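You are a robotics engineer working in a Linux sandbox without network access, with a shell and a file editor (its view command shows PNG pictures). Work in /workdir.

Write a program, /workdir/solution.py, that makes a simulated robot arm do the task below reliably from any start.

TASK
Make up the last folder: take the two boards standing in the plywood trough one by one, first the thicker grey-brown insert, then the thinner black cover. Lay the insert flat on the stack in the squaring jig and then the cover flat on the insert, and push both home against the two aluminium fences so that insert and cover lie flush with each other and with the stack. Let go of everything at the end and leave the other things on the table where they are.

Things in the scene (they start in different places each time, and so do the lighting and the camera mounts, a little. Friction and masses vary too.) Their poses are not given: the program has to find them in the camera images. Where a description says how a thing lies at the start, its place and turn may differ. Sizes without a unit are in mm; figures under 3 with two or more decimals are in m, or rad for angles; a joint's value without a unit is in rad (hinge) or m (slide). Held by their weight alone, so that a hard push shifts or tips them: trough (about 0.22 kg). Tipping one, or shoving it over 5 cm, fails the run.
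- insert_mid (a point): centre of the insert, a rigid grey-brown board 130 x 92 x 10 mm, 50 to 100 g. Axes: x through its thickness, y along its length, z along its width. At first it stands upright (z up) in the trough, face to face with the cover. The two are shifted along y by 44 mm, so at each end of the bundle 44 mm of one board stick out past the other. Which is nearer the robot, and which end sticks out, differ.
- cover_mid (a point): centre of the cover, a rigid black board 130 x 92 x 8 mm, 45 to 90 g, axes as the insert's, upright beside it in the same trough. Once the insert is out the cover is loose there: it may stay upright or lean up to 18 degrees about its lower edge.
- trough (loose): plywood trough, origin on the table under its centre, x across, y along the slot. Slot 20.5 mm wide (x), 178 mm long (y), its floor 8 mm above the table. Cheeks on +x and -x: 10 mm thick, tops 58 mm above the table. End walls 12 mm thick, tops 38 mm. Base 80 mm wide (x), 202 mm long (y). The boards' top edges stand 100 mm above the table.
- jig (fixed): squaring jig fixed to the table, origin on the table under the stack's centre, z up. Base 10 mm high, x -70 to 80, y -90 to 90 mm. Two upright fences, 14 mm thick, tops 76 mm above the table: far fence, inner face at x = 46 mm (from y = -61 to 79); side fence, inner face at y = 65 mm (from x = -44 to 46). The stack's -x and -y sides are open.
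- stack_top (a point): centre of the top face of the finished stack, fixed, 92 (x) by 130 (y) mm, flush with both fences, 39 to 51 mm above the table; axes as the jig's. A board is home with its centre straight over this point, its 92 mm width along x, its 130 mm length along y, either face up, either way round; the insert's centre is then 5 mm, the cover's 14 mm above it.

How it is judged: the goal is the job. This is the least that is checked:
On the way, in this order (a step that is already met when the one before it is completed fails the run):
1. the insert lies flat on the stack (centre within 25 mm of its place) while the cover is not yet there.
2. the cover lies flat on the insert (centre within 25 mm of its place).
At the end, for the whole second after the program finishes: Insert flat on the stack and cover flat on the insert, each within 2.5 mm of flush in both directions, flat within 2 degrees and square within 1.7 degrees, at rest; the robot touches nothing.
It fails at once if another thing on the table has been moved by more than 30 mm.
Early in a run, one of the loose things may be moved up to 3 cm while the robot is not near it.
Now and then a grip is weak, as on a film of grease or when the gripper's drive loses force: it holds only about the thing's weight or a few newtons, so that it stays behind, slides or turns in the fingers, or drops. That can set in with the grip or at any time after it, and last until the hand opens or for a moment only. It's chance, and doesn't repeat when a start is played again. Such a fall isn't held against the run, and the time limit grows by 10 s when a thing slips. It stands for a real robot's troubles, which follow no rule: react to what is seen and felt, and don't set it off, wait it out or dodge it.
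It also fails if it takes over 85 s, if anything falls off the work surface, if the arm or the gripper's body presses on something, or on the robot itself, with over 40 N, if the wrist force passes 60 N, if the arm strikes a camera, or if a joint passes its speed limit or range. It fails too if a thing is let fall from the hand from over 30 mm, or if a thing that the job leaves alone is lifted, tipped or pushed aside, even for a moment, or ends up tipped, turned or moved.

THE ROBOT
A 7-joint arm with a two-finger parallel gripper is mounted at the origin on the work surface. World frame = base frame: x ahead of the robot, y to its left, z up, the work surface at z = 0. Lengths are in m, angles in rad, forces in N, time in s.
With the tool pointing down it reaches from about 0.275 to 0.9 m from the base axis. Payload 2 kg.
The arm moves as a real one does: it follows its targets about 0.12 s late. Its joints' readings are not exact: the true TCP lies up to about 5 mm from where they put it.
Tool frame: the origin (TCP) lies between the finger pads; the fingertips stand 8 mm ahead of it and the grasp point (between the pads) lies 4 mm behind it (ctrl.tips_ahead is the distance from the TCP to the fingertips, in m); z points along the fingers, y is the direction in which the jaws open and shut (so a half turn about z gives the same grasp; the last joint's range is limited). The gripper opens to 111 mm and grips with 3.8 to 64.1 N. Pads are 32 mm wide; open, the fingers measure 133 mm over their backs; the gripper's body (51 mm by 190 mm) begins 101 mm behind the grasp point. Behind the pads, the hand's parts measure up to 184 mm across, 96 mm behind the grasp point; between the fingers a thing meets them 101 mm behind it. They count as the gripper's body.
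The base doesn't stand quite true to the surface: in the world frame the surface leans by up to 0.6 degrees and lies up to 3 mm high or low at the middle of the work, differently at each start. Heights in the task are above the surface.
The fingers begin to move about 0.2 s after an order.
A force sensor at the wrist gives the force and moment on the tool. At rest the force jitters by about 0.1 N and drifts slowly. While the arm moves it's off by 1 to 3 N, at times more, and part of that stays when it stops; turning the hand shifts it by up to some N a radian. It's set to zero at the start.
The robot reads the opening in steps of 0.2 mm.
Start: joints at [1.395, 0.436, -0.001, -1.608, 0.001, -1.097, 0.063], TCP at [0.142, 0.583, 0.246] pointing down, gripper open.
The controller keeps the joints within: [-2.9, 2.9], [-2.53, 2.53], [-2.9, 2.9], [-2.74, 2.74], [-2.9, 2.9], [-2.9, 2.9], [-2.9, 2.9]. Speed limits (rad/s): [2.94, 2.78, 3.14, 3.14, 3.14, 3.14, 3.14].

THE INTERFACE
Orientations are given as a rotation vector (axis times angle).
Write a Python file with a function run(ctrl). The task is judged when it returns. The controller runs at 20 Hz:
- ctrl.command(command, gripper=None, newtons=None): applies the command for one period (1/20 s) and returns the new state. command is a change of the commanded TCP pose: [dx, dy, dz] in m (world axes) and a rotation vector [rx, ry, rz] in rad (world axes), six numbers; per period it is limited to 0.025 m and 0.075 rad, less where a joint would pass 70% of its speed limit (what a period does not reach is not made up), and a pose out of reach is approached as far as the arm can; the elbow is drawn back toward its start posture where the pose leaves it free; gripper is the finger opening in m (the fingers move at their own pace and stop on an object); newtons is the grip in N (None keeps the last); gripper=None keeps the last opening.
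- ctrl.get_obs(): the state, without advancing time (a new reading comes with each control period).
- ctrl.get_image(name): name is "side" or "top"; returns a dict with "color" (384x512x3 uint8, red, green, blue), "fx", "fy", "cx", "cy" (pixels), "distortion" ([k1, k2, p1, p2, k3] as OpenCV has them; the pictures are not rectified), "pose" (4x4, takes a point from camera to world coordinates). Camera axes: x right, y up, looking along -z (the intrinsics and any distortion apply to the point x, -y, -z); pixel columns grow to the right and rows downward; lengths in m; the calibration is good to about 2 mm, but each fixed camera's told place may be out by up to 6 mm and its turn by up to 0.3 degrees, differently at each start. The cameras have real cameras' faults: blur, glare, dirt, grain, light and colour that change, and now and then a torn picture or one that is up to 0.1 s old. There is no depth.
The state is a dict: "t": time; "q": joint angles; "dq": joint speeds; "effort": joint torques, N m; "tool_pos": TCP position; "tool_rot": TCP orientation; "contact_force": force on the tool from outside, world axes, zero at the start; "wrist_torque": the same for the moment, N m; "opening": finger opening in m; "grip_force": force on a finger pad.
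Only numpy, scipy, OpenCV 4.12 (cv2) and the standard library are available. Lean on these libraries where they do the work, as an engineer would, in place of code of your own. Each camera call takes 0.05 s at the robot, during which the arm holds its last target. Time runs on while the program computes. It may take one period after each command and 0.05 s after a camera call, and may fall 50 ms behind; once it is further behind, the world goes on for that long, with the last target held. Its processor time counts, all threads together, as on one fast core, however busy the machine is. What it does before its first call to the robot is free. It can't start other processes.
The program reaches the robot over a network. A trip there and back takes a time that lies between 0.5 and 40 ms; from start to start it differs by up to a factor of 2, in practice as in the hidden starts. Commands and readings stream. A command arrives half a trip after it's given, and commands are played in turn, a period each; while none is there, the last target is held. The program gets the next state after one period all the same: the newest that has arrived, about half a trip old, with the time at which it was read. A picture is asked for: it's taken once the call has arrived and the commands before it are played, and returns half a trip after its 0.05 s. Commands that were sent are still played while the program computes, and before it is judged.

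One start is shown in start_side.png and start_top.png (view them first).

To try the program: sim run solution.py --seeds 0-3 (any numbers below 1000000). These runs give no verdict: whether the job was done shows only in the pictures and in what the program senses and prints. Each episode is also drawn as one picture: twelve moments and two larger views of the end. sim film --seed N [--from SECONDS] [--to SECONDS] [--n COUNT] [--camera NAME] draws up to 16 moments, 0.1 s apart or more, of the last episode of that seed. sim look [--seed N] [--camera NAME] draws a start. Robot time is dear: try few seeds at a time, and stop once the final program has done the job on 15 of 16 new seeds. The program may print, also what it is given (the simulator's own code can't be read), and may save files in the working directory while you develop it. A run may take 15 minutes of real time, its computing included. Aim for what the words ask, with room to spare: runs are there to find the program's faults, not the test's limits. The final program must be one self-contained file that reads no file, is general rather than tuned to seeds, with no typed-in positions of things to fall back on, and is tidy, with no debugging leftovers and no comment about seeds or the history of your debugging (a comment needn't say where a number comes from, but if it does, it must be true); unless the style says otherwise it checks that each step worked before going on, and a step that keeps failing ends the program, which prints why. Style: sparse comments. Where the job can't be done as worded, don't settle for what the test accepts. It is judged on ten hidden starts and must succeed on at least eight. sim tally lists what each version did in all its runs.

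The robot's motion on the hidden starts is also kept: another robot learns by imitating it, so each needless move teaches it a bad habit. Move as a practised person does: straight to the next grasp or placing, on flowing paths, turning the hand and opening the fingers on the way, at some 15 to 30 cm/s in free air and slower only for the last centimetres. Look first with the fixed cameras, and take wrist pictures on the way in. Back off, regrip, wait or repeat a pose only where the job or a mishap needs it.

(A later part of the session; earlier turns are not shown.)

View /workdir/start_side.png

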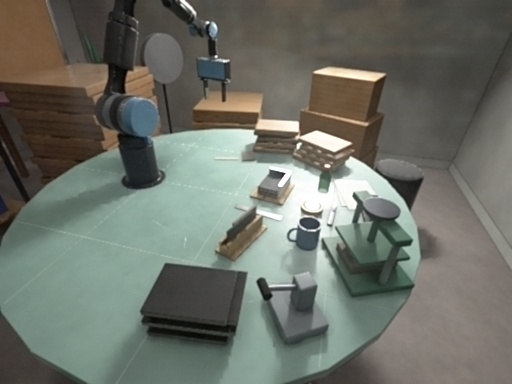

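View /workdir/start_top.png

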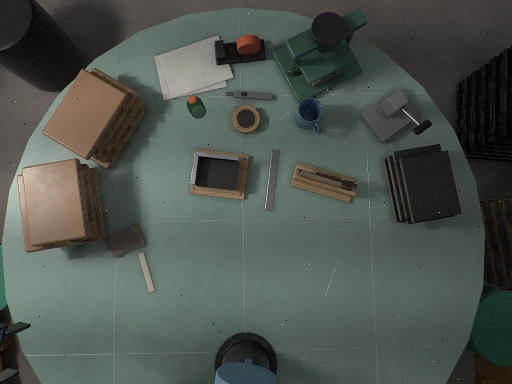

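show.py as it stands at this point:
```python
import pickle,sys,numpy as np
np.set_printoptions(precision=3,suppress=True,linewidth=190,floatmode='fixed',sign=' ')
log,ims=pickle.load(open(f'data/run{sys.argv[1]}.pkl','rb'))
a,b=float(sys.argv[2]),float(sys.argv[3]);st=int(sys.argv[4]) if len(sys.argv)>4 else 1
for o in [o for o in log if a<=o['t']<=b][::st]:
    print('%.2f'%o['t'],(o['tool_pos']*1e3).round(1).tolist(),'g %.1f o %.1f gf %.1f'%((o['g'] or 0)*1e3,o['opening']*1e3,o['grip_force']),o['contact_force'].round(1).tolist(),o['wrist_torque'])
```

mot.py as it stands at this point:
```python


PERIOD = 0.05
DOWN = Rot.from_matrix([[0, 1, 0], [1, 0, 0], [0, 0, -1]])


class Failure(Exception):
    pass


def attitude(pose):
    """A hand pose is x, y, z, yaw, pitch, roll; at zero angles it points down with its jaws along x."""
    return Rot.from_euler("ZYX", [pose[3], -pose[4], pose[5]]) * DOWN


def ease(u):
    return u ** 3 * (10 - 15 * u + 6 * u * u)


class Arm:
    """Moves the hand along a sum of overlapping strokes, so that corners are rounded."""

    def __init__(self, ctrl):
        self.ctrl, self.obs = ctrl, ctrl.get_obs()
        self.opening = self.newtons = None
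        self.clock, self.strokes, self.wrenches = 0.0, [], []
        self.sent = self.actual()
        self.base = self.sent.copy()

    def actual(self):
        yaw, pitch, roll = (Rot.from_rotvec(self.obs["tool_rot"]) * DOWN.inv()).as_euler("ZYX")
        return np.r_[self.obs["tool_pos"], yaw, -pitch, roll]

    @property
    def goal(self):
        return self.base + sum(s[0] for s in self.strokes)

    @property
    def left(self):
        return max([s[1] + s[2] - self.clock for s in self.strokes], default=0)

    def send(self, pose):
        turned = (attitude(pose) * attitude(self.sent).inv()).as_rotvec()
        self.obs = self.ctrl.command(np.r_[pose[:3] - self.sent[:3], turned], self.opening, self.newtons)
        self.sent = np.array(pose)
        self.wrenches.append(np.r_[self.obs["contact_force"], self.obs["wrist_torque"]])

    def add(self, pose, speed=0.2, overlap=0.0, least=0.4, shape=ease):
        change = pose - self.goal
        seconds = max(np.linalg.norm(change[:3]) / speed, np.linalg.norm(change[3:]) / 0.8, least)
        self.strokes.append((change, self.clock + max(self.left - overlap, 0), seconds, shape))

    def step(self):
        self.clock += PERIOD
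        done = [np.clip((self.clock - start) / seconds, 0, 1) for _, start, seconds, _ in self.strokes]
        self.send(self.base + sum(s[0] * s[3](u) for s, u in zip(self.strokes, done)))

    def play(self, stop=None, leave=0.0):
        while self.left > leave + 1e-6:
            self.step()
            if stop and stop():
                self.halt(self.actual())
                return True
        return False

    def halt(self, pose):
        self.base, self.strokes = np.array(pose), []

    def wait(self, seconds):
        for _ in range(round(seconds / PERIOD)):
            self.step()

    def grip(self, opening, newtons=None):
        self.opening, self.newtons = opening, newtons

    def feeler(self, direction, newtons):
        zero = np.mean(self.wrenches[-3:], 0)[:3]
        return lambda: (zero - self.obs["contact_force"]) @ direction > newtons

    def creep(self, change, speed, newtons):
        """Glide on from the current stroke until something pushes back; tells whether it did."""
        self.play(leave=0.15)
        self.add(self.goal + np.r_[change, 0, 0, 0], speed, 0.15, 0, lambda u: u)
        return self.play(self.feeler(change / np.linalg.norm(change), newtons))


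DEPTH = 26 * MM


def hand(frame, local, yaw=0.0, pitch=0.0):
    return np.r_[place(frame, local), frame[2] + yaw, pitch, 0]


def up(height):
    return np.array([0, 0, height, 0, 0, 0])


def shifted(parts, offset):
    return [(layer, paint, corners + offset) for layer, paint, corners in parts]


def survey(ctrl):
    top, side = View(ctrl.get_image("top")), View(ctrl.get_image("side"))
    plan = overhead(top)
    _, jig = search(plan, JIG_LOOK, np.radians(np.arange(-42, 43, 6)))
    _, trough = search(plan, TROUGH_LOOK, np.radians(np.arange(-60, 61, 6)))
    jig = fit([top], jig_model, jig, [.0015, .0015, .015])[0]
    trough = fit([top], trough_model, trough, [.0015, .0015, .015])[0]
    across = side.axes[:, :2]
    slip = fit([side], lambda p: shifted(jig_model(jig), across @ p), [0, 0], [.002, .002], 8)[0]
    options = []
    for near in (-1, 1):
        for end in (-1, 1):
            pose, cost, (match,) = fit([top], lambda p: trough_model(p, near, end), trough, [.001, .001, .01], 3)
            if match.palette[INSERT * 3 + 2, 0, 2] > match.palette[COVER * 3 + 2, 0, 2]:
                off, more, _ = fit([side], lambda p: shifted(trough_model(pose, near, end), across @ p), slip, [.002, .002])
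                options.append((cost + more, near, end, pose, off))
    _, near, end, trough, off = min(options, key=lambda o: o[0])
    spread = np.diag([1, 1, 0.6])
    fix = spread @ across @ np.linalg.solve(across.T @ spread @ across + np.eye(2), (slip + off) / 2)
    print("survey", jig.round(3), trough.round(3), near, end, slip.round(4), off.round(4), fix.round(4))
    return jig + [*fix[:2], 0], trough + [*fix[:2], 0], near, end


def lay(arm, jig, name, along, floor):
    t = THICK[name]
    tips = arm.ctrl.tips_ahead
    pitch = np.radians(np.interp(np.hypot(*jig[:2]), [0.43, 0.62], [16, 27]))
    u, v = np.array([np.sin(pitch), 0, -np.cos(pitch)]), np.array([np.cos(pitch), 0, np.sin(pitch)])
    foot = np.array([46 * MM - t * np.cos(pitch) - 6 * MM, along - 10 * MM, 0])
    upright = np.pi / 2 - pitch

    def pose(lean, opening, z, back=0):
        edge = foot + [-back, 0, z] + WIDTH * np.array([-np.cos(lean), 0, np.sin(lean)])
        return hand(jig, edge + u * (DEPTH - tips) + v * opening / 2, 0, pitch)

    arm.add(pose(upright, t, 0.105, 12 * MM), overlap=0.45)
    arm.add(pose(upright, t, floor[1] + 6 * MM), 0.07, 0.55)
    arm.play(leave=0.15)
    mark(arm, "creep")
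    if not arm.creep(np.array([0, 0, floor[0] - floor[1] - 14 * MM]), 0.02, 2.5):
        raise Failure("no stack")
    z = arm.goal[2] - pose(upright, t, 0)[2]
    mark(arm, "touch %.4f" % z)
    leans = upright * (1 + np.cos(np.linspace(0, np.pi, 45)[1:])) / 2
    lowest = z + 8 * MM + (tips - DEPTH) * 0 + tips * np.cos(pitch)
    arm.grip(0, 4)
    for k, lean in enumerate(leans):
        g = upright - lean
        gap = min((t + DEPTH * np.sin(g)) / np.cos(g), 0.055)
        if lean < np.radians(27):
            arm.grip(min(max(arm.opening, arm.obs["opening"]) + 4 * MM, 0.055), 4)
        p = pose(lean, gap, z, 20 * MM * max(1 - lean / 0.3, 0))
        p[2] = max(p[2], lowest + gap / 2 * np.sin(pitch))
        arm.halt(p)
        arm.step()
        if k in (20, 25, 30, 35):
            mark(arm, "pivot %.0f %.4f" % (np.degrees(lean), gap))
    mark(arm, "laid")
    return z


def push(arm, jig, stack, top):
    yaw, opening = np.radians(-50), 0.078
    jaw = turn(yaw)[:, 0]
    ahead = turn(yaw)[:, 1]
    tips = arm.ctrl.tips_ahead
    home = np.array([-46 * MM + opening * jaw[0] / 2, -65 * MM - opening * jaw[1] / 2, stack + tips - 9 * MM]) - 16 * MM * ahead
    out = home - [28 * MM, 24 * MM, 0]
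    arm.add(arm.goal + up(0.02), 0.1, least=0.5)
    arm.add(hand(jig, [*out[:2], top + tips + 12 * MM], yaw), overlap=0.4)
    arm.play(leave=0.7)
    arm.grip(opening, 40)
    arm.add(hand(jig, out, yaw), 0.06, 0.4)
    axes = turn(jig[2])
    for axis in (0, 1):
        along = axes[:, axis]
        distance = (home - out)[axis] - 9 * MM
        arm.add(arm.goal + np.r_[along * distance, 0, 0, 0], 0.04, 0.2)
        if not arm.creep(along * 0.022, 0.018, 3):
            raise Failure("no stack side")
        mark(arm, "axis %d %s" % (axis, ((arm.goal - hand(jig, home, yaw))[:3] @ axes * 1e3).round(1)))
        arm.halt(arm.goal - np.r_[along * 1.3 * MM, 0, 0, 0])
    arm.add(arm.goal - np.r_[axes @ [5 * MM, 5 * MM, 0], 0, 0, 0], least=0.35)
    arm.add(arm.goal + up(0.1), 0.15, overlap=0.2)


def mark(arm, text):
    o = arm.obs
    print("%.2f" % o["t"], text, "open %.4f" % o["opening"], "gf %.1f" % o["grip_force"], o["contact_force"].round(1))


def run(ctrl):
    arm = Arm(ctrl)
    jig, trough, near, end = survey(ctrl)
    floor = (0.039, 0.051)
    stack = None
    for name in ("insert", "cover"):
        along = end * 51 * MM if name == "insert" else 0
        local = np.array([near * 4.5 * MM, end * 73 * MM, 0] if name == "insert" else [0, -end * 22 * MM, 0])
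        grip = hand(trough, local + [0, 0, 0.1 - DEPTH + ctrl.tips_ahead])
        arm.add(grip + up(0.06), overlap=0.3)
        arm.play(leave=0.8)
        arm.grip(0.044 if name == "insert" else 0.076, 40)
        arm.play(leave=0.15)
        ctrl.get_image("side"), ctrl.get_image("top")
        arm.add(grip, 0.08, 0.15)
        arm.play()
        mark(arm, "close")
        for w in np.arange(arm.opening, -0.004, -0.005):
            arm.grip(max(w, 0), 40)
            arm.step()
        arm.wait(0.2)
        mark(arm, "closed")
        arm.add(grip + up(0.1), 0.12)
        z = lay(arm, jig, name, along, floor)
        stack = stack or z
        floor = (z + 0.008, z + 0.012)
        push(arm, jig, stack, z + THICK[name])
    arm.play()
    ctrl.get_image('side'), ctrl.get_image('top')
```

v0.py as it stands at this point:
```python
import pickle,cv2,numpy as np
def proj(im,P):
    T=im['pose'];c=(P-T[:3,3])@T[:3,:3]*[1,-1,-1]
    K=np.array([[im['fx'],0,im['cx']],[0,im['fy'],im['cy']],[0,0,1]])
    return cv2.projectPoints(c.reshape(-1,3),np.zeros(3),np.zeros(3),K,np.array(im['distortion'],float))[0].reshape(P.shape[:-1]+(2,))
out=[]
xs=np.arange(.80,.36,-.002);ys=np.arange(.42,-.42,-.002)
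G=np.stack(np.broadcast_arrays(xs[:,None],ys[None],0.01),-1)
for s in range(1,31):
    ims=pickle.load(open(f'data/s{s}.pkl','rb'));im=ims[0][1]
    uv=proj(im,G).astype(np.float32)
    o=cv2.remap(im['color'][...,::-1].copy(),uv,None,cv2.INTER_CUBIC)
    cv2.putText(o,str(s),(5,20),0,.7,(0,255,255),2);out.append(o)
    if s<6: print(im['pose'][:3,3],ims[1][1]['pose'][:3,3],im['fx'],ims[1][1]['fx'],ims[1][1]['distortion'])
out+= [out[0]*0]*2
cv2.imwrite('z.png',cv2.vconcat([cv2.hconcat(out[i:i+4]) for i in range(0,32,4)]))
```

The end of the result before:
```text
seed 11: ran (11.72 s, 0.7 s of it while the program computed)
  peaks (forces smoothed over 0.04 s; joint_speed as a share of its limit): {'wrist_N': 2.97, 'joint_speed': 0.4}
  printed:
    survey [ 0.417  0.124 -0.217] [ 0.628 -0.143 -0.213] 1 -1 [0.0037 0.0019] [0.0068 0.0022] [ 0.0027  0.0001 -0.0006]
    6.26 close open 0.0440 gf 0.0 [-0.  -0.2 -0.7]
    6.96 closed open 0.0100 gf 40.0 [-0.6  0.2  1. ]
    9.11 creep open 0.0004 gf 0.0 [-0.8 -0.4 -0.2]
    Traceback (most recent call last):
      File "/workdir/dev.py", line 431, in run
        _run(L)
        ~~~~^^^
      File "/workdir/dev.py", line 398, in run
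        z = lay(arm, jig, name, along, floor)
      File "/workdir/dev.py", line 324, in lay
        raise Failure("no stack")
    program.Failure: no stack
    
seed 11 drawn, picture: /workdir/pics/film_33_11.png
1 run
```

```bash
cd /workdir; python3 show.py 11 6.3 9.2; sim film --seed 11 --from 7 --to 9.3 --n 16 --camera top
```

View /workdir/pics/film_33_11.png

```text
6.31 [618.8, -215.3, 81.4] g 44.0 o 44.0 gf 0.0 [-0.4, -0.3, -0.4] [-0.008  0.008  0.003]
6.36 [619.1, -215.4, 81.2] g 39.0 o 44.0 gf 0.0 [-0.1, -0.4, 0.2] [-0.020 -0.018  0.007]
6.41 [619.5, -215.5, 81.3] g 34.0 o 44.0 gf 0.0 [-0.1, -0.2, 0.5] [-0.010 -0.006  0.007]
6.46 [619.7, -215.6, 81.7] g 29.0 o 44.0 gf 0.0 [-0.2, -0.3, 0.1] [-0.010 -0.005  0.001]
6.51 [619.9, -215.6, 82.1] g 24.0 o 44.0 gf 0.0 [-0.3, 0.1, 0.2] [-0.006 -0.007  0.007]
6.56 [620.0, -215.6, 82.4] g 19.0 o 41.8 gf 0.0 [-0.1, 0.1, 0.3] [-0.011 -0.010  0.001]
6.61 [620.1, -215.6, 82.6] g 14.0 o 37.6 gf 0.0 [-0.1, 0.1, 0.3] [-0.007  0.002 -0.001]
6.66 [620.1, -215.6, 82.7] g 9.0 o 33.0 gf 0.0 [-0.2, 0.0, 0.4] [-0.011 -0.000 -0.005]
6.71 [620.0, -215.6, 82.7] g 4.0 o 28.1 gf 0.0 [0.1, 0.2, -0.1] [-0.009 -0.002  0.009]
6.76 [620.0, -215.6, 82.6] g 0.0 o 23.3 gf 0.1 [0.0, 0.3, 0.2] [-0.022 -0.049 -0.009]
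6.81 [620.0, -215.6, 82.6] g 0.0 o 18.3 gf 0.0 [-0.2, 0.4, 0.1] [-0.008  0.014  0.006]
6.86 [620.2, -215.6, 82.5] g 0.0 o 13.1 gf 0.1 [-0.2, 0.0, -0.0] [-0.028 -0.032 -0.002]
6.91 [620.7, -215.8, 82.6] g 0.0 o 10.0 gf 39.9 [1.4, -0.3, 0.6] [-0.099  0.011  0.055]
6.96 [619.8, -215.6, 82.4] g 0.0 o 10.0 gf 40.0 [-0.6, 0.2, 1.0] [ 0.014  0.066 -0.015]
7.01 [619.8, -215.6, 82.4] g 0.0 o 10.0 gf 40.0 [0.1, 0.0, -0.2] [-0.001 -0.000  0.007]
7.06 [619.8, -215.6, 82.4] g 0.0 o 10.0 gf 40.0 [-0.0, 0.1, -0.4] [-0.033 -0.002 -0.004]
7.11 [619.8, -215.5, 82.5] g 0.0 o 10.0 gf 16.9 [-0.4, 0.1, -0.7] [-0.012  0.029 -0.003]
7.16 [619.9, -215.5, 83.1] g 0.0 o 10.0 gf 3.6 [-0.0, -0.1, -0.5] [-0.019 -0.060 -0.008]
7.21 [619.1, -215.3, 84.5] g 0.0 o 10.0 gf 2.6 [-0.2, -0.3, -1.0] [-0.025 -0.023 -0.000]
7.26 [618.3, -215.0, 87.8] g 0.0 o 10.1 gf 2.5 [0.6, 0.2, -1.3] [-0.029 -0.115 -0.011]
7.31 [618.1, -215.0, 93.5] g 0.0 o 10.0 gf 2.5 [-0.2, -0.4, -1.6] [-0.017 -0.083 -0.016]
7.36 [618.3, -215.1, 101.5] g 0.0 o 10.0 gf 2.5 [-0.1, 0.2, -2.2] [-0.015 -0.011 -0.011]
7.41 [618.7, -215.2, 111.5] g 0.0 o 5.6 gf 0.0 [-0.6, -0.5, -1.3] [-0.009  0.001  0.006]
7.46 [619.1, -215.4, 122.6] g 0.0 o 2.0 gf 0.0 [-0.1, -0.5, -0.5] [-0.019 -0.008  0.004]
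7.51 [619.5, -215.5, 134.3] g 0.0 o 0.6 gf 0.0 [-0.6, 0.4, -0.0] [-0.027 -0.012  0.000]
7.56 [619.6, -215.3, 145.7] g 0.0 o 0.4 gf 0.0 [-0.1, -0.3, 0.4] [-0.027 -0.020 -0.002]
7.61 [619.1, -214.8, 156.4] g 0.0 o 0.4 gf 0.0 [-0.6, -0.2, 0.1] [-0.053 -0.028 -0.002]
7.66 [618.0, -213.7, 165.5] g 0.0 o 0.4 gf 0.0 [-0.4, -0.1, 0.9] [-0.075  0.041 -0.010]
7.71 [616.5, -211.2, 173.0] g 0.0 o 0.4 gf 0.0 [0.4, -1.0, 1.4] [-0.084 -0.041 -0.000]
7.76 [613.7, -207.0, 178.1] g 0.0 o 0.4 gf 0.0 [0.4, -1.2, 1.9] [-0.058 -0.042  0.008]
7.81 [609.2, -201.5, 180.9] g 0.0 o 0.4 gf 0.0 [1.2, -0.8, 1.4] [-0.062 -0.025 -0.002]
7.86 [604.0, -194.7, 182.0] g 0.0 o 0.4 gf 0.0 [0.6, -1.1, 0.6] [-0.055 -0.015 -0.004]
7.91 [597.8, -186.8, 182.1] g 0.0 o 0.4 gf 0.0 [-0.0, -1.7, 0.1] [-0.051 -0.014 -0.003]
7.96 [590.6, -177.7, 181.6] g 0.0 o 0.4 gf 0.0 [0.0, 0.2, -0.3] [-0.059 -0.005 -0.006]
8.01 [582.7, -167.3, 181.1] g 0.0 o 0.4 gf 0.0 [0.2, -0.5, 0.0] [-0.053  0.006  0.001]
8.06 [573.9, -155.9, 180.8] g 0.0 o 0.4 gf 0.0 [0.5, -1.6, 0.1] [-0.040  0.033 -0.000]
8.11 [564.5, -143.6, 180.6] g 0.0 o 0.4 gf 0.0 [0.5, -0.5, -0.1] [-0.022  0.052 -0.008]
8.16 [554.6, -130.3, 180.6] g 0.0 o 0.4 gf 0.0 [1.5, -0.6, -0.2] [-0.027  0.064 -0.001]
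8.21 [544.1, -116.1, 180.5] g 0.0 o 0.4 gf 0.0 [0.3, -0.6, 0.5] [ 0.008  0.087 -0.003]
8.26 [533.2, -101.5, 180.5] g 0.0 o 0.4 gf 0.0 [0.2, -0.6, 0.1] [ 0.012  0.119 -0.004]
8.31 [522.1, -86.7, 180.5] g 0.0 o 0.4 gf 0.0 [0.9, -0.3, 0.1] [ 0.016  0.140 -0.005]
8.36 [510.8, -71.8, 180.5] g 0.0 o 0.4 gf 0.0 [-0.5, -1.4, -0.1] [ 0.031  0.163  0.004]
8.41 [499.6, -56.9, 180.4] g 0.0 o 0.4 gf 0.0 [-0.2, -0.4, 0.7] [ 0.044  0.185  0.004]
8.46 [488.5, -42.3, 180.4] g 0.0 o 0.4 gf 0.0 [-0.2, -0.0, -0.1] [ 0.054  0.217  0.001]
8.51 [477.8, -28.0, 180.2] g 0.0 o 0.4 gf 0.0 [0.2, -0.1, -0.8] [ 0.057  0.236  0.008]
8.56 [467.6, -14.4, 180.1] g 0.0 o 0.4 gf 0.0 [-0.2, -0.6, 0.3] [ 0.075  0.256  0.014]
8.61 [457.9, -1.4, 180.0] g 0.0 o 0.4 gf 0.0 [-1.0, -0.5, 0.3] [ 0.082  0.273  0.015]
8.66 [448.9, 10.7, 179.8] g 0.0 o 0.4 gf 0.0 [-0.1, 0.5, 1.1] [ 0.096  0.291  0.005]
8.71 [440.9, 21.8, 179.5] g 0.0 o 0.4 gf 0.0 [-1.6, 0.2, 0.3] [ 0.101  0.312  0.016]
8.76 [434.0, 31.9, 178.6] g 0.0 o 0.4 gf 0.0 [-1.0, 0.5, 0.5] [ 0.103  0.324  0.008]
8.81 [428.4, 40.7, 176.9] g 0.0 o 0.4 gf 0.0 [-1.1, -0.0, 1.5] [ 0.113  0.335  0.016]
8.86 [424.0, 48.2, 174.0] g 0.0 o 0.4 gf 0.0 [-0.2, -0.1, 1.3] [ 0.116  0.350  0.024]
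8.91 [420.9, 54.3, 170.1] g 0.0 o 0.4 gf 0.0 [-0.9, 0.0, 0.7] [ 0.114  0.355  0.015]
8.96 [418.9, 58.8, 164.9] g 0.0 o 0.4 gf 0.0 [-1.5, 0.1, 0.6] [ 0.115  0.341  0.014]
9.01 [417.8, 61.9, 158.7] g 0.0 o 0.4 gf 0.0 [-0.6, -0.1, 0.5] [ 0.115  0.338  0.019]
9.06 [417.3, 63.6, 152.1] g 0.0 o 0.4 gf 0.0 [-0.6, 0.0, 0.4] [ 0.105  0.348  0.013]
9.11 [417.4, 64.2, 145.5] g 0.0 o 0.4 gf 0.0 [-0.8, -0.4, -0.2] [ 0.091  0.341  0.012]
9.16 [417.8, 64.1, 139.7] g 0.0 o 0.4 gf 0.0 [-0.1, -0.5, -0.4] [ 0.084  0.338  0.009]
picture: /workdir/pics/part_1_11.png
```

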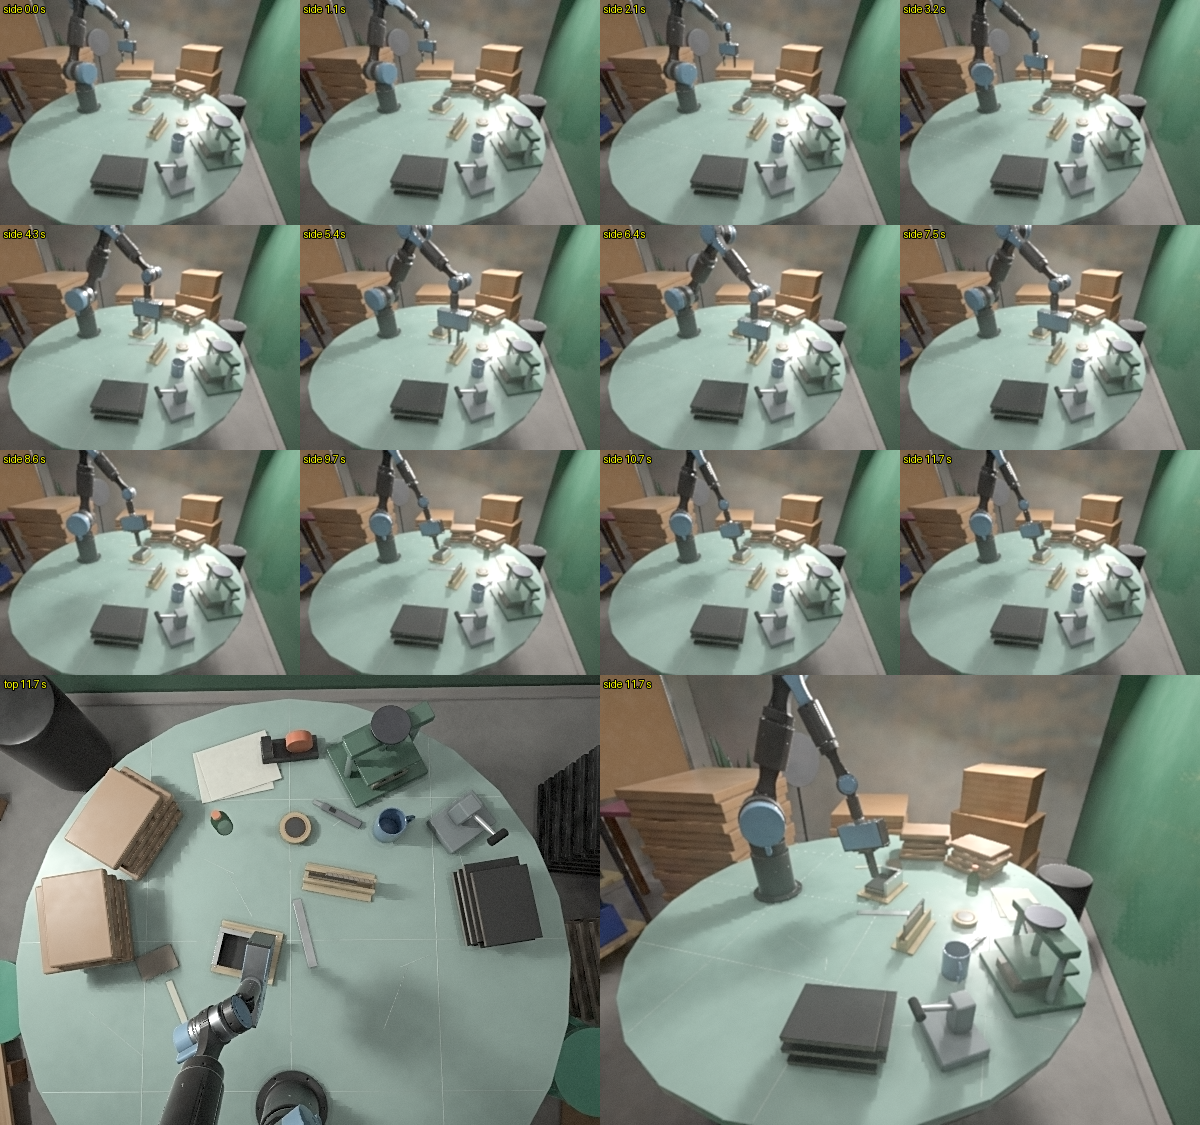

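```bash
cd /workdir; cat > solution.py <<'E'
"""Move the insert and then the cover from the trough onto the stack and square them up.

Each board is taken by its top edge, stood on the stack near the far fence, lowered
between loosened fingers until it lies flat, and pushed home with the fingers astride
the free corner. Things are found by fitting box models to the fixed cameras' pictures.
"""
from collections import deque

import cv2
import numpy as np
from scipy.spatial.transform import Rotation as Rot

cv2.setNumThreads(1)

MM = 1e-3
LENGTH, WIDTH = 130 * MM, 92 * MM
THICK = {"insert": 10 * MM, "cover": 8 * MM}
STACK_HEIGHTS = np.array([39, 51]) * MM
BOARD_TOP, CHEEK_TOP = 100 * MM, 58 * MM
PAD_WIDTH, FINGER, FULL_OPEN = 32 * MM, 11 * MM, 111 * MM

DEPTH = 26 * MM
END_GRIP = 51 * MM
FIRM, LIGHT = 30, 4
FAST, SLOW, CREEP, TURN_RATE = 0.27, 0.11, 0.02, 0.9
PERIOD = 0.05
TRIES = 5


class Failure(Exception):
    """The job cannot go on."""


class Mishap(Exception):
    """A step went wrong; look again and retry."""


# ---------------------------------------------------------------- models

CORNERS = np.array([[x, y, z] for x in (-1, 1) for y in (-1, 1) for z in (-1, 1)]) / 2
FACES = np.array([[0, 1, 3, 2], [4, 5, 7, 6], [0, 1, 5, 4], [2, 3, 7, 6], [0, 2, 6, 4], [1, 3, 7, 5]])
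WOOD, BASE, SLOT, FENCE, STACK, INSERT, COVER = range(1, 8)
PAINT = {"insert": INSERT, "cover": COVER}


def turn(yaw):
    c, s = np.cos(yaw), np.sin(yaw)
    return np.array([[c, -s, 0], [s, c, 0], [0, 0, 1]])


def place(frame, local):
    """A frame on the table is x, y, yaw."""
    return np.asarray(local) @ turn(frame[2]).T + [frame[0], frame[1], 0]


def box(x, y, z):
    span = np.array([x, y, z]) * MM
    return span.mean(1) + CORNERS * np.ptp(span, axis=1)


def trough_model(frame, boards):
    """A model is a list of (layer, paint, corners); boards maps a name to its x, y in the slot."""
    parts = [(0, BASE, box((-40, 40), (-101, 101), (0, 8))), (1, SLOT, box((-10, 10), (-89, 89), (7, 8)))]
    for s in (-1, 1):
        parts.append((2, WOOD, box((s * 10.25, s * 20.25), (-101, 101), (8, 58))))
        parts.append((2, WOOD, box((-10.25, 10.25), (s * 89, s * 101), (8, 38))))
    for name, (x, y) in boards.items():
        half = THICK[name] / MM / 2
        for layer, z in ((2, (8, 58)), (3, (58, 100))):
            parts.append((layer, PAINT[name], box((-half, half), (-65, 65), z) + [x, y, 0]))
    return [(layer, paint, place(frame, corners)) for layer, paint, corners in parts]


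def bundle(side, end):
    return {"insert": (side * 4.5 * MM, end * 22 * MM), "cover": (-side * 5.5 * MM, -end * 22 * MM)}


def jig_model(frame, height=45):
    parts = [(0, BASE, box((-70, 80), (-90, 90), (0, 10))), (1, STACK, box((-46, 46), (-65, 65), (10, height)))]
    for layer, z in ((1, (10, height)), (2, (height, 76))):
        parts.append((layer, FENCE, box((46, 60), (-61, 79), z)))
        parts.append((layer, FENCE, box((-44, 46), (65, 79), z)))
    return [(layer, paint, place(frame, corners)) for layer, paint, corners in parts]


def shifted(parts, offset):
    return [(layer, paint, corners + offset) for layer, paint, corners in parts]


# Joint axis and following link, fitted to the arm's joint and tool readings.
LINKS = [((0, 0, 1), (0, 0.09, 0)), ((0, 1, 0), (0, 0, 0.528)), ((0, 0, 1), (0, -0.078, 0)),
         ((0, -1, 0), (0, 0, 0.422)), ((0, 0, 1), (0, -0.05, 0)), ((0, -1, 0), (0, 0, 0.15))]
SHOULDER = np.array([0, 0, 0.308])


def arm_outline(obs):
    """Boxes that enclose the arm's links and the hand."""
    boxes, point, axes = [], SHOULDER, np.eye(3)
    girths = [None, (65, 65), (80, 130), (55, 55), (55, 105), (40, 40)]
    for (axis, link), angle, girth in zip(LINKS, obs["q"], girths):
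        axes = axes @ Rot.from_rotvec(np.multiply(axis, angle)).as_matrix()
        if girth:
            size = [2 * girth[0] * MM, 2 * girth[1] * MM, link[2] or 2 * girth[0] * MM]
            boxes.append(point + (CORNERS * size + [0, 0, link[2] / 2]) @ axes.T)
        point = point + axes @ link
    tool, gap = Rot.from_rotvec(obs["tool_rot"]), obs["opening"] / MM / 2
    hand = [box((-34, 34), (-103, 103), (-215, -92))]
    hand += [box((-22, 22), (s * (gap - 5), s * (gap + 16)), (-100, 14)) for s in (-1, 1)]
    return boxes + [obs["tool_pos"] + tool.apply(part) for part in hand]


# ---------------------------------------------------------------- vision

NOISE = 0.08


class View:
    """A picture with its calibration, in features that shadows change little."""

    def __init__(self, image, offset, obs):
        self.eye, self.axes = image["pose"][:3, 3] + offset, image["pose"][:3, :3] * [1, -1, -1]
        self.K = np.array([[image["fx"], 0, image["cx"]], [0, image["fy"], image["cy"]], [0, 0, 1]])
        self.dist = np.asarray(image["distortion"], float)
        r, g, b = cv2.split(np.log(cv2.GaussianBlur(image["color"].astype(np.float32), (0, 0), 0.5) + 20))
        self.feat = cv2.merge([r - g, 0.5 * (g - b), 0.1 * (r + g + b)])
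        self.free = np.ones(g.shape, np.float32)
        for corners in arm_outline(obs):
            local = (corners - self.eye) @ self.axes
            uv = (local / np.maximum(local[:, 2:], 0.05)) @ self.K[:2].T
            cv2.fillConvexPoly(self.free, cv2.convexHull(uv.astype(np.int32)), 0)

    def project(self, points):
        local = ((points - self.eye) @ self.axes).reshape(-1, 3)
        uv = cv2.projectPoints(local, np.zeros(3), np.zeros(3), self.K, self.dist)[0]
        return uv.reshape(points.shape[:-1] + (2,))

    def sample(self, uv):
        uv = uv.astype(np.float32)
        return [cv2.remap(a, uv, None, cv2.INTER_LINEAR, borderMode=cv2.BORDER_REPLICATE) for a in (self.feat, self.free)]

    def draw(self, parts, lo, hi):
        """Labels at four times the resolution, one for each face direction of each paint."""
        boxes = np.array([p[2] for p in parts])
        uv = np.round(((self.project(boxes) - lo + 0.5) * 4 - 0.5) * 16).astype(np.int32)
        mid = boxes[:, FACES].mean(2)
        normal = mid - boxes.mean(1, keepdims=True)
        facing = np.sum(normal * (self.eye - mid), 2) / np.linalg.norm(normal, axis=2)
        far = np.linalg.norm(np.maximum(facing[:, :4], 0), axis=1)
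        labels = np.zeros((hi - lo)[::-1] * 4, np.uint8)
        for i in np.lexsort((-far, [p[0] for p in parts])):
            for f in np.flatnonzero(facing[i] > 0):
                cv2.fillConvexPoly(labels, uv[i, FACES[f]], int(parts[i][1] * 3 + f // 2), cv2.LINE_8, 4)
        return labels


class Match:
    """Compares a window of a picture with a drawing whose colours are learnt from that picture."""

    def __init__(self, view, parts, margin=8):
        uv, size = view.project(np.concatenate([p[2] for p in parts])), np.array(view.free.shape[::-1])
        self.view = view
        self.lo = np.clip(uv.min(0) - margin, 0, size - 8).astype(int)
        self.hi = np.clip(uv.max(0) + margin, self.lo + 8, size).astype(int)
        self.crop = np.s_[self.lo[1]:self.hi[1], self.lo[0]:self.hi[0]]
        self.seen, self.free = view.feat[self.crop], view.free[self.crop]

    def learn(self, parts):
        fine = self.view.draw(parts, self.lo, self.hi)
        labels = fine[2::4, 2::4]
        inside = cv2.morphologyEx(fine, cv2.MORPH_GRADIENT, np.ones((7, 7), np.uint8))[2::4, 2::4] == 0
        weight = ((inside + 0.05) * self.free).ravel()
        total = np.bincount(labels.ravel(), weight, 256) + 1e-6
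        self.palette = np.zeros((256, 4), np.float32)
        for c in range(3):
            channel = self.seen[..., c].ravel()
            self.palette[:, c] = (np.bincount(labels.ravel(), weight * channel, 256) + 1e-6 * channel.mean()) / total
        self.palette[0] = 0, 0, 0, 1
        self.back = self.background(labels)

    def background(self, labels):
        outside = (cv2.dilate(labels, np.ones((3, 3), np.uint8)) == 0) * self.free + np.float32(1e-6)
        spread = cv2.GaussianBlur(np.dstack([self.seen * outside[..., None], outside]), (0, 0), 5)
        return spread[..., :3] / spread[..., 3:]

    def residual(self, parts):
        fine = np.take(self.palette, self.view.draw(parts, self.lo, self.hi), 0)
        drawn = cv2.GaussianBlur(cv2.resize(fine, self.free.shape[::-1], interpolation=cv2.INTER_AREA), (0, 0), 0.7)
        return ((drawn[..., :3] + drawn[..., 3:] * self.back - self.seen) * self.free[..., None]).reshape(-1, 3)

    def shade(self, paint):
        return self.palette[paint * 3 + 2, 2]


def misfit(residual):
    return np.log1p((residual ** 2).sum(-1) / NOISE ** 2)


def fit(matches, model, start, steps, rounds=6):
    """Robust Gauss-Newton, relearning the colours each round. Returns the parameters and the misfit."""
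    x = np.array(start, float)

    def residual(p):
        parts = model(p)
        return np.concatenate([m.residual(parts) for m in matches])

    for k in range(rounds + 1):
        for m in matches:
            m.learn(model(x))
        res = residual(x)
        if k == rounds:
            return x, misfit(res).sum()
        weight, sign = np.repeat(np.exp(-misfit(res)), 3), (-1) ** k
        J = np.stack([sign * (residual(x + sign * d) - res).ravel() for d in np.diag(steps)], 1)
        move = np.linalg.solve((J.T * weight) @ J + 1e-3 * np.eye(len(x)), (J.T * weight) @ res.ravel())
        x -= steps * np.clip(1.5 * move, -3, 3)


def grid(xs, ys, z):
    return np.stack(np.meshgrid(xs, ys, [z], indexing="ij"), -1)[:, :, 0]


CELL = 6 * MM
REACH = grid(np.arange(0.24, 0.9, CELL), np.arange(-0.52, 0.52, CELL), 0.03)


def patterns(patches, yaws):
    """Plan views, at each yaw in degrees, of (x range, y range, *values) patches in mm."""
    span = np.arange(-22, 23) * CELL / MM
    views = []
    for yaw in np.radians(yaws):
        x, y, _ = np.moveaxis(grid(span, span, 0) @ turn(yaw), 2, 0)
        picture = np.zeros(x.shape + (len(patches[0]) - 2,), np.float32)
        for (x0, x1), (y0, y1), *value in patches:
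            picture[(x > x0) & (x < x1) & (y > y0) & (y < y1)] = value
        rows, cols = (np.flatnonzero(picture.any((a, 2))) for a in (1, 0))
        r, c = max(rows[0] - 2, 0), max(cols[0] - 2, 0)
        views.append((yaw, (22 - r, 22 - c), picture[r:rows[-1] + 3, c:cols[-1] + 3].copy()))
    return views


# The values are how wood-coloured and how bright a patch is compared with the table.
JIG_PATTERNS = patterns([((-70, 80), (-90, 90), 0.5, 0), ((-46, 60), (-65, 79), 0.15, 0.05),
                         ((-46, 46), (-65, 65), 0.15, -0.25)], range(-40, 41, 8))
TROUGH_PATTERNS = patterns([((-40, 40), (-101, 101), 0.5, 0), ((-9, 9), (-87, 87), 0.35, -0.12)], range(-56, 57, 8))
REACH_STEP = 6


def search(plan, views, method=cv2.TM_CCOEFF_NORMED):
    found = []
    for yaw, (row, col), picture in views:
        _, score, _, (c, r) = cv2.minMaxLoc(cv2.matchTemplate(plan, picture, method))
        found.append((score, np.r_[REACH[r + row, c + col, :2], yaw]))
    return max(found, key=lambda f: f[0])


def reach_pixels(view):
    coarse = view.project(REACH[::REACH_STEP, ::REACH_STEP]).astype(np.float32)
    rows, cols = np.indices(REACH.shape[:2], np.float32) / REACH_STEP
    return cv2.remap(coarse, cols, rows, cv2.INTER_LINEAR, borderMode=cv2.BORDER_REPLICATE)


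FRAME_STEPS = np.array([1.5 * MM, 1.5 * MM, 0.015])


class Scene:
    """Where the jig, the trough and the boards in it are, and how far the cameras are out."""

    def __init__(self, arm):
        self.arm = arm
        self.offset = {"top": np.zeros(3), "side": np.zeros(3)}
        for _ in range(3):
            if self.survey():
                return
        raise Failure("the jig and the loaded trough were not found in the pictures")

    def look(self, camera):
        image = self.arm.ctrl.get_image(camera)
        return View(image, self.offset[camera], self.arm.ctrl.get_obs())

    def survey(self):
        top, side = self.look("top"), self.look("side")
        feat = top.sample(reach_pixels(top))[0]
        plan = cv2.merge([feat[..., 0] + feat[..., 1], feat[..., 2]])
        (jig_score, jig), (trough_score, trough) = search(plan, JIG_PATTERNS), search(plan, TROUGH_PATTERNS)
        if min(jig_score, trough_score) < 0.5:
            return False
        jig = fit([Match(top, jig_model(jig))], jig_model, jig, FRAME_STEPS)[0]
        above = Match(top, trough_model(trough, bundle(0, 0)), 10)
        trough = fit([above], lambda p: trough_model(p, bundle(0, 0)), trough, FRAME_STEPS)[0]

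        across, steps = side.axes[:, :2], np.full(2, 2 * MM)
        parts = jig_model(jig)
        jig_slip = fit([Match(side, parts)], lambda p: shifted(parts, across @ p), [0, 0], steps)[0]
        beside = Match(side, shifted(trough_model(trough, bundle(0, 0)), across @ jig_slip), 10)
        options = []
        for boards in (bundle(s, e) for s in (-1, 1) for e in (-1, 1)):
            above.learn(trough_model(trough, boards))
            if above.shade(INSERT) > above.shade(COVER):
                frame, cost = fit([above], lambda p: trough_model(p, boards), trough, FRAME_STEPS, 3)
                parts = trough_model(frame, boards)
                slip, more = fit([beside], lambda p: shifted(parts, across @ p), jig_slip, steps, 4)
                options.append((cost + more, boards, frame, slip))
        if not options:
            return False
        _, self.boards, self.trough, slip = min(options, key=lambda o: o[0])
        self.jig, self.known = jig, {"top": top, "side": side}

        # The cameras are about equally trustworthy, so their disagreement is shared out.
        slip, doubt = (slip + jig_slip) / 2, np.diag([1, 1, 0.6])
        side.eye -= across @ slip
        self.offset["side"] -= across @ slip
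        self.correct(doubt @ across @ np.linalg.solve(across.T @ doubt @ across + np.eye(2), slip))
        return True

    def correct(self, error):
        error = np.r_[error[:2], 0]
        self.jig, self.trough = self.jig + error, self.trough + error
        for camera, view in self.known.items():
            self.offset[camera] += error
            view.eye += error

    def trough_shift(self, views):
        """How far the trough has slid since the known pictures, and how clearly they show it."""
        points = place(self.trough, np.random.default_rng(0).uniform([-48, -110, 0], [48, 110, 60], (400, 3)) * MM)
        span = np.arange(-39, 40, 3) * MM
        shifts = grid(span, span, 0).reshape(-1, 3)
        cost = 0
        for camera, view in views.items():
            uv, centre = view.project(points)[None], points.mean(0)
            before, was_free = self.known[camera].sample(uv)
            now, free = view.sample(uv + (view.project(centre + shifts) - view.project(centre))[:, None])
            weight = was_free * free
            exposure = np.median(view.feat[::8, ::8] - self.known[camera].feat[::8, ::8], (0, 1))
            cost += (misfit(now - before - exposure) * weight + 0.5 * (1 - weight)).mean(1)
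        best = cost.argmin()
        return shifts[best], cost[len(shifts) // 2] - cost[best]

    def trough_moved(self):
        shift, gain = self.trough_shift({"side": self.look("side")})
        print("shift", shift, gain)
        return np.linalg.norm(shift) > 4 * MM and gain > 0.02

    def refit_trough(self):
        views = {camera: self.look(camera) for camera in self.known}
        start = self.trough + self.trough_shift(views)[0]
        matches = [Match(view, trough_model(start, self.boards)) for view in views.values()]
        self.trough = fit(matches, lambda p: trough_model(p, self.boards), start, FRAME_STEPS, 5)[0]
        print("refit", start, self.trough)
        for camera, view in views.items():
            known = self.known[camera]
            known.feat = np.where(view.free[..., None] > 0, view.feat, known.feat)


# ---------------------------------------------------------------- motion

DOWN = Rot.from_matrix([[0, 1, 0], [1, 0, 0], [0, 0, -1]])
SMOOTH = np.sin(np.linspace(0, np.pi, 13)[1:-1])
SMOOTH /= SMOOTH.sum()


def attitude(pose):
    """A hand pose is x, y, z, yaw, pitch, roll; at zero angles it points down with its jaws along x."""
    return Rot.from_euler("ZYX", [pose[3], -pose[4], pose[5]]) * DOWN


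def hand_pose(frame, local, yaw=0.0, pitch=0.0):
    return np.r_[place(frame, local), frame[2] + yaw, pitch, 0]


def moved(pose, offset):
    return pose + np.r_[offset, 0, 0, 0]


def at_height(pose, z):
    return np.r_[pose[:2], z, pose[3:]]


class Arm:
    """Plays queued straight strokes through a moving average, which rounds corners, starts and stops."""

    def __init__(self, ctrl):
        self.ctrl, self.obs = ctrl, ctrl.get_obs()
        self.opening, self.wanted, self.newtons = self.obs["opening"], self.obs["opening"], FIRM
        self.forces = deque([self.obs["contact_force"]], 4)
        self.sent = self.actual()
        self.halt(self.sent)

    def actual(self):
        yaw, pitch, roll = (Rot.from_rotvec(self.obs["tool_rot"]) * DOWN.inv()).as_euler("ZYX")
        return np.r_[self.obs["tool_pos"], yaw, -pitch, roll]

    def halt(self, pose):
        self.goal, self.queue = pose, deque()
        self.recent = deque([pose] * len(SMOOTH), len(SMOOTH))

    def go(self, pose, speed):
        change = pose - self.goal
        seconds = max(np.linalg.norm(change[:3]) / speed, np.linalg.norm(change[3:]) / TURN_RATE)
        self.queue.extend(np.linspace(self.goal, pose, max(round(seconds / PERIOD), 1) + 1)[1:])
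        self.goal = pose

    def grip(self, opening, newtons=FIRM):
        self.wanted, self.newtons = opening, newtons
        self.opening = self.obs["opening"]

    def step(self):
        self.recent.append(self.queue.popleft() if self.queue else self.goal)
        pose = SMOOTH @ np.array(self.recent)
        self.opening += np.clip(self.wanted - self.opening, -6 * MM, 6 * MM)
        twist = (attitude(pose) * attitude(self.sent).inv()).as_rotvec()
        self.obs = self.ctrl.command(np.r_[pose[:3] - self.sent[:3], twist], self.opening, self.newtons)
        self.sent = pose
        self.forces.append(self.obs["contact_force"])

    def play(self, stop=None, tail=0.0):
        """Run until the queue is empty plus tail seconds; true if stop() ended it early."""
        for _ in range(len(self.queue) + round(tail / PERIOD)):
            self.step()
            if stop and stop():
                self.halt(np.r_[self.obs["tool_pos"], self.sent[3:]])
                return True
        return False

    def feeler(self, direction, newtons):
        zero, direction = np.mean(self.forces, 0), np.divide(direction, np.linalg.norm(direction))
        return lambda: (zero - self.obs["contact_force"]) @ direction > newtons

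    def touch(self, reach, watch=None):
        """Finish the queued strokes and creep on by reach; true if something pushed back on the way."""
        self.go(moved(self.goal, reach), CREEP)
        creeping = round(np.linalg.norm(reach) / CREEP / PERIOD) * PERIOD
        for newtons, tail in ((7, 0.15 - creeping), (3, 0.4)):
            felt = self.feeler(reach, newtons)
            if self.play(lambda: (watch and watch()) or felt(), tail):
                return True
        return False


# ---------------------------------------------------------------- the job

class Job:
    def __init__(self, ctrl):
        self.arm, self.tips = Arm(ctrl), ctrl.tips_ahead
        self.scene = Scene(self.arm)
        self.floor = STACK_HEIGHTS
        self.leeway = 8 * MM
        print("survey", self.scene.jig.round(3), self.scene.trough.round(3), self.scene.boards)

    def mark(self, text):
        o = self.arm.obs
        print("%.2f" % o["t"], text, "open %.4f" % o["opening"], "gf %.1f" % o["grip_force"], o["contact_force"].round(1))

    def grip_pose(self, name):
        x, y = self.scene.boards[name]
        along = np.sign(y - self.scene.boards["cover"][1]) * END_GRIP
        local = [x if name == "insert" else 0, y + along, BOARD_TOP - DEPTH + self.tips]
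        return hand_pose(self.scene.trough, local), along

    def take(self, name):
        arm, scene = self.arm, self.scene
        grip, along = self.grip_pose(name)
        arm.go(at_height(grip, max(0.17, arm.goal[2] - 0.05)), FAST)
        arm.play(tail=-0.8)
        arm.grip(44 * MM if name == "insert" else 76 * MM)
        arm.go(at_height(grip, 0.155), 0.16)
        arm.play(tail=0.1)
        if scene.trough_moved():
            arm.play(tail=0.4)
            scene.refit_trough()
            grip, along = self.grip_pose(name)
            arm.go(at_height(grip, 0.14), SLOW)
        arm.go(grip, SLOW)
        arm.play(tail=-0.1)
        if arm.play(arm.feeler([0, 0, -1], 7), 0.35):
            raise Mishap("the fingers met something above the trough")
        self.close(THICK[name])
        return along

    def close(self, size):
        arm = self.arm
        arm.grip(0)
        for _ in range(30):
            arm.step()
            if arm.obs["grip_force"] > FIRM / 2 or arm.obs["opening"] < 2 * MM:
                break
        arm.step()
        self.mark("closed")
        if abs(arm.obs["opening"] - size) > 0.9 * MM:
            raise Mishap(f"the jaws closed to {arm.obs['opening'] / MM:.1f} mm, not {size / MM:.0f} mm")

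    def lay(self, name, along):
        arm, jig, t = self.arm, self.scene.jig, THICK[name]
        # Close to the base, a steeper pitch would take the wrist through its singularity.
        pitch = np.radians(np.interp(np.hypot(*jig[:2]), [0.43, 0.62], [16, 27]))
        fingers, jaws = np.array([np.sin(pitch), 0, -np.cos(pitch)]), np.array([np.cos(pitch), 0, np.sin(pitch)])
        foot = np.array([46 * MM - t * np.cos(pitch) - self.leeway, along - self.leeway - 3 * MM, 0])
        upright = np.pi / 2 - pitch

        def pose(floor, lean=upright, gap=t, back=0.0):
            edge = foot + [-back, 0, floor] + WIDTH * np.array([-np.cos(lean), 0, np.sin(lean)])
            return hand_pose(jig, edge + fingers * (DEPTH - self.tips) + jaws * gap / 2, 0, pitch)

        def check():
            if arm.obs["opening"] < t - 2 * MM:
                raise Mishap(f"the {name} slipped out of the fingers")

        low, high = self.floor
        carry = 0.14 if along else 0.105
        down = turn(jig[2]) @ fingers / np.cos(pitch)
        arm.go(moved(arm.goal, [0, 0, carry]), 0.18)
        arm.go(moved(pose(high), -down * (carry - high)), FAST)
        arm.play(check)
        arm.go(moved(pose(high), -down * 6 * MM), SLOW)
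        if not arm.touch(down * (high - low + 14 * MM), check):
            raise Mishap(f"the {name} did not meet the stack")
        floor = arm.goal[2] - pose(0)[2]
        self.mark("touch %.4f" % floor)

        # The loose grip lets the board pivot on its foot; for the last part it rests on the near finger.
        arm.grip(0, LIGHT)
        for lean in np.linspace(upright, 0, 25)[1:]:
            bend = upright - lean
            gap = min((t + DEPTH * np.sin(bend)) / np.cos(bend), 55 * MM)
            way = pose(floor, lean, gap, 18 * MM * max(1 - lean / 0.3, 0))
            way[2] = max(way[2], floor + 8 * MM + self.tips * np.cos(pitch) + gap / 2 * np.sin(pitch))
            arm.go(way, 0.08)
            arm.play()
            if lean < np.radians(12) and arm.wanted == 0:
                self.mark("release")
                arm.grip(55 * MM, LIGHT)
        arm.play(tail=0.25)
        self.mark("laid")
        self.floor = floor + t + np.array([-4, 2]) * MM

    def push(self):
        arm, scene = self.arm, self.scene
        yaw, opening = np.radians(-50), 78 * MM
        jaws, ahead, _ = turn(yaw).T
        home = np.array([-46 * MM + opening * jaws[0] / 2, -65 * MM - opening * jaws[1] / 2, 28 * MM + self.tips])
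        home -= ahead * PAD_WIDTH / 2
        room = np.array([20 * MM + self.leeway, 16 * MM + self.leeway, 0])
        start, clear = hand_pose(scene.jig, home - room, yaw), self.floor[1] + self.tips + 14 * MM
        arm.go(at_height(arm.goal, clear + 12 * MM), SLOW)
        arm.go(at_height(start, clear), FAST)
        arm.play(tail=-0.6)
        arm.grip(opening)
        arm.play(tail=0.1)
        arm.go(start, SLOW)
        if arm.play(arm.feeler([0, 0, -1], 7), 0.15):
            raise Mishap("the fingers met something beside the stack")
        # One finger at a time: both together can wedge a skew board.
        error = np.zeros(3)
        for axis, extra in zip(turn(scene.jig[2]).T, room[:2] - self.leeway):
            arm.go(moved(arm.goal, axis * extra), 0.06)
            met = arm.touch(axis * (2 * self.leeway + 6 * MM))
            off = (arm.goal[:3] - place(scene.jig, home)) @ axis
            self.mark("axis %.1f" % (off / MM))
            if not met or off < -self.leeway - 4 * MM:
                raise Mishap("the push did not end at the side of the stack")
            error += off * axis
            arm.halt(moved(arm.goal, -axis * 1.3 * MM))
        scene.correct(error)
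        self.leeway = 4 * MM
        arm.go(moved(arm.goal, turn(scene.jig[2]) @ [-6 * MM, -6 * MM, 2 * MM]), 0.04)
        arm.go(at_height(arm.goal, 0.15), 0.18)

    def run(self):
        for name in ("insert", "cover"):
            try:
                along = self.take(name)
                self.lay(name, along)
            except Mishap as e:
                self.mark(str(e))
                self.arm.halt(self.arm.sent)
                self.arm.go(at_height(self.arm.goal, 0.24), 0.2)
                a = np.sign(self.arm.goal[1]) * 0.85
                self.arm.go(np.array([.55 * np.cos(a), .55 * np.sin(a), .24, 0, 0, 0]), FAST)
                self.arm.play(tail=.6)
                self.scene.look("top"), self.scene.look("side")
                return
            self.scene.boards.pop("insert", None)
            self.push()
        self.arm.play(tail=0.5)
        self.scene.look("top"), self.scene.look("side")


def run(ctrl):
    try:
        Job(ctrl).run()
    except Failure as reason:
        print("Stopped:", reason)
E
cat > offl.py <<'E'
import pickle,numpy as np
Q0=np.array([1.395,0.436,-0.001,-1.608,0.001,-1.097,0.063])
OBS=dict(t=0,q=Q0,tool_pos=np.array([.142,.583,.246]),tool_rot=np.array([2.471,1.94,0]),opening=.111,contact_force=np.zeros(3),grip_force=0)
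class Fake:
    tips_ahead=.008
    def __init__(s,ims): s.ims=list(ims); s.obs=OBS
    def get_obs(s): return s.obs
    def get_image(s,n):
        for k,e in enumerate(s.ims):
            if e[0]==n:
                s.ims.pop(k); s.obs=e[2] if len(e)>2 else OBS; return e[1]
E
cat > t3.py <<'E'
from solution import *
from offl import *
import time
for s in range(1,31):
    f=Fake(pickle.load(open(f'data/s{s}.pkl','rb')));t=time.process_time();sc=Scene(Arm(f));t1=time.process_time()
    sh=sc.trough_shift({'side':sc.look('side')})
    print(s,sc.jig.round(4),sc.trough.round(4),np.sign(sc.boards['insert']),sh,'%.2f %.3f'%(t1-t,time.process_time()-t1))
E
OMP_NUM_THREADS=1 python3 t3.py
```

```text
1 [ 0.5327  0.1335 -0.2042] [ 0.4733 -0.2641 -0.4174] [-1.  1.] (array([0., 0., 0.]), np.float32(0.0)) 0.52 0.064
2 [ 0.5044  0.1023 -0.2645] [ 0.5979 -0.2374 -0.2719] [ 1. -1.] (array([0., 0., 0.]), np.float32(0.0)) 0.51 0.025
3 [ 0.63   -0.2038 -0.0953] [ 0.5906  0.057  -0.1416] [ 1. -1.] (array([0., 0., 0.]), np.float32(0.0)) 0.50 0.025
4 [ 0.6205  0.0733 -0.2004] [ 0.5484 -0.269  -0.479 ] [ 1. -1.] (array([0., 0., 0.]), np.float32(0.0)) 0.53 0.042
5 [ 0.6801 -0.1642 -0.2806] [ 0.5336  0.1213 -0.3893] [-1.  1.] (array([0., 0., 0.]), np.float32(0.0)) 0.51 0.024
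6 [ 0.5153 -0.1579 -0.0008] [ 0.6427  0.2758 -0.328 ] [-1.  1.] (array([0., 0., 0.]), np.float32(0.0)) 0.49 0.025
7 [ 0.5755 -0.1732  0.1952] [ 0.5786  0.2628 -0.2148] [-1.  1.] (array([0., 0., 0.]), np.float32(0.0)) 0.50 0.025
8 [ 0.5388  0.1691 -0.0782] [ 0.5198 -0.1744  0.2265] [-1.  1.] (array([0., 0., 0.]), np.float32(0.0)) 0.50 0.026
9 [ 0.6638 -0.1956  0.2494] [0.6284 0.1967 0.0821] [ 1. -1.] (array([0., 0., 0.]), np.float32(0.0)) 0.50 0.025
10 [0.5309 0.2092 0.1981] [ 0.5753 -0.2147 -0.2216] [ 1. -1.] (array([0., 0., 0.]), np.float32(0.0)) 0.51 0.026
11 [ 0.4203  0.1242 -0.2159] [ 0.6311 -0.1433 -0.2137] [ 1. -1.] (array([0.   , 0.003, 0.   ]), np.float32(0.0065821707)) 0.51 0.025
12 [ 0.5651 -0.1185 -0.2331] [ 0.6151  0.2809 -0.0199] [-1.  1.] (array([0., 0., 0.]), np.float32(0.0)) 0.50 0.025
13 [ 0.69   -0.0839 -0.2988] [ 0.5939  0.2224 -0.0312] [-1.  1.] (array([0., 0., 0.]), np.float32(0.0)) 0.50 0.024
14 [ 0.6212 -0.1482  0.1321] [0.6034 0.1408 0.1661] [-1.  1.] (array([0., 0., 0.]), np.float32(0.0)) 0.49 0.025
15 [ 0.572  -0.2125 -0.1766] [0.6046 0.2808 0.1348] [ 1. -1.] (array([0., 0., 0.]), np.float32(0.0)) 0.50 0.024
16 [ 0.6013 -0.2333  0.2105] [0.5701 0.2288 0.093 ] [-1.  1.] (array([0., 0., 0.]), np.float32(0.0)) 0.50 0.026
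17 [ 0.6244  0.1714 -0.096 ] [ 0.5763 -0.2818  0.0302] [ 1. -1.] (array([0., 0., 0.]), np.float32(0.0)) 0.51 0.025
18 [0.5805 0.1999 0.2314] [ 0.4999 -0.2146 -0.3476] [ 1. -1.] (array([0., 0., 0.]), np.float32(0.0)) 0.52 0.026
19 [ 0.4884  0.0974 -0.2884] [ 0.6761 -0.0934 -0.0034] [-1.  1.] (array([0., 0., 0.]), np.float32(0.0)) 0.49 0.025
20 [ 0.4497 -0.081   0.2922] [0.5371 0.1991 0.1346] [-1.  1.] (array([0., 0., 0.]), np.float32(0.0)) 0.50 0.024
21 [ 0.6469  0.1547 -0.236 ] [ 0.6292 -0.1647 -0.2222] [-1.  1.] (array([0., 0., 0.]), np.float32(0.0)) 0.47 0.024
22 [ 0.4847 -0.1588  0.201 ] [0.6735 0.2357 0.0674] [ 1. -1.] (array([0., 0., 0.]), np.float32(0.0)) 0.51 0.037
23 [ 0.4808  0.1424 -0.0732] [ 0.6063 -0.2928  0.0343] [-1.  1.] (array([0., 0., 0.]), np.float32(0.0)) 0.54 0.064
24 [ 0.6165 -0.2078  0.1917] [0.462  0.0817 0.1569] [-1.  1.] (array([0., 0., 0.]), np.float32(0.0)) 0.49 0.036
25 [0.54   0.0872 0.1713] [ 0.6235 -0.2568 -0.1894] [-1.  1.] (array([0., 0., 0.]), np.float32(0.0)) 0.51 0.025
26 [ 0.5704  0.2042 -0.2041] [ 0.4995 -0.1347  0.2671] [ 1. -1.] (array([0., 0., 0.]), np.float32(0.0)) 0.50 0.026
27 [ 0.6099 -0.1013 -0.1785] [ 0.5102  0.1106 -0.347 ] [-1.  1.] (array([0., 0., 0.]), np.float32(0.0)) 0.50 0.023
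28 [ 0.6084 -0.1273 -0.0635] [ 0.4882  0.085  -0.3902] [-1.  1.] (array([0., 0., 0.]), np.float32(0.0)) 0.50 0.026
29 [ 0.4956  0.1179 -0.0695] [ 0.5124 -0.2796 -0.4016] [ 1. -1.] (array([0.   , 0.003, 0.   ]), np.float32(8.002296e-05)) 0.51 0.024
30 [ 0.6683  0.1758 -0.2312] [ 0.494  -0.2744  0.0279] [-1.  1.] (array([0., 0., 0.]), np.float32(0.0)) 0.50 0.032
```

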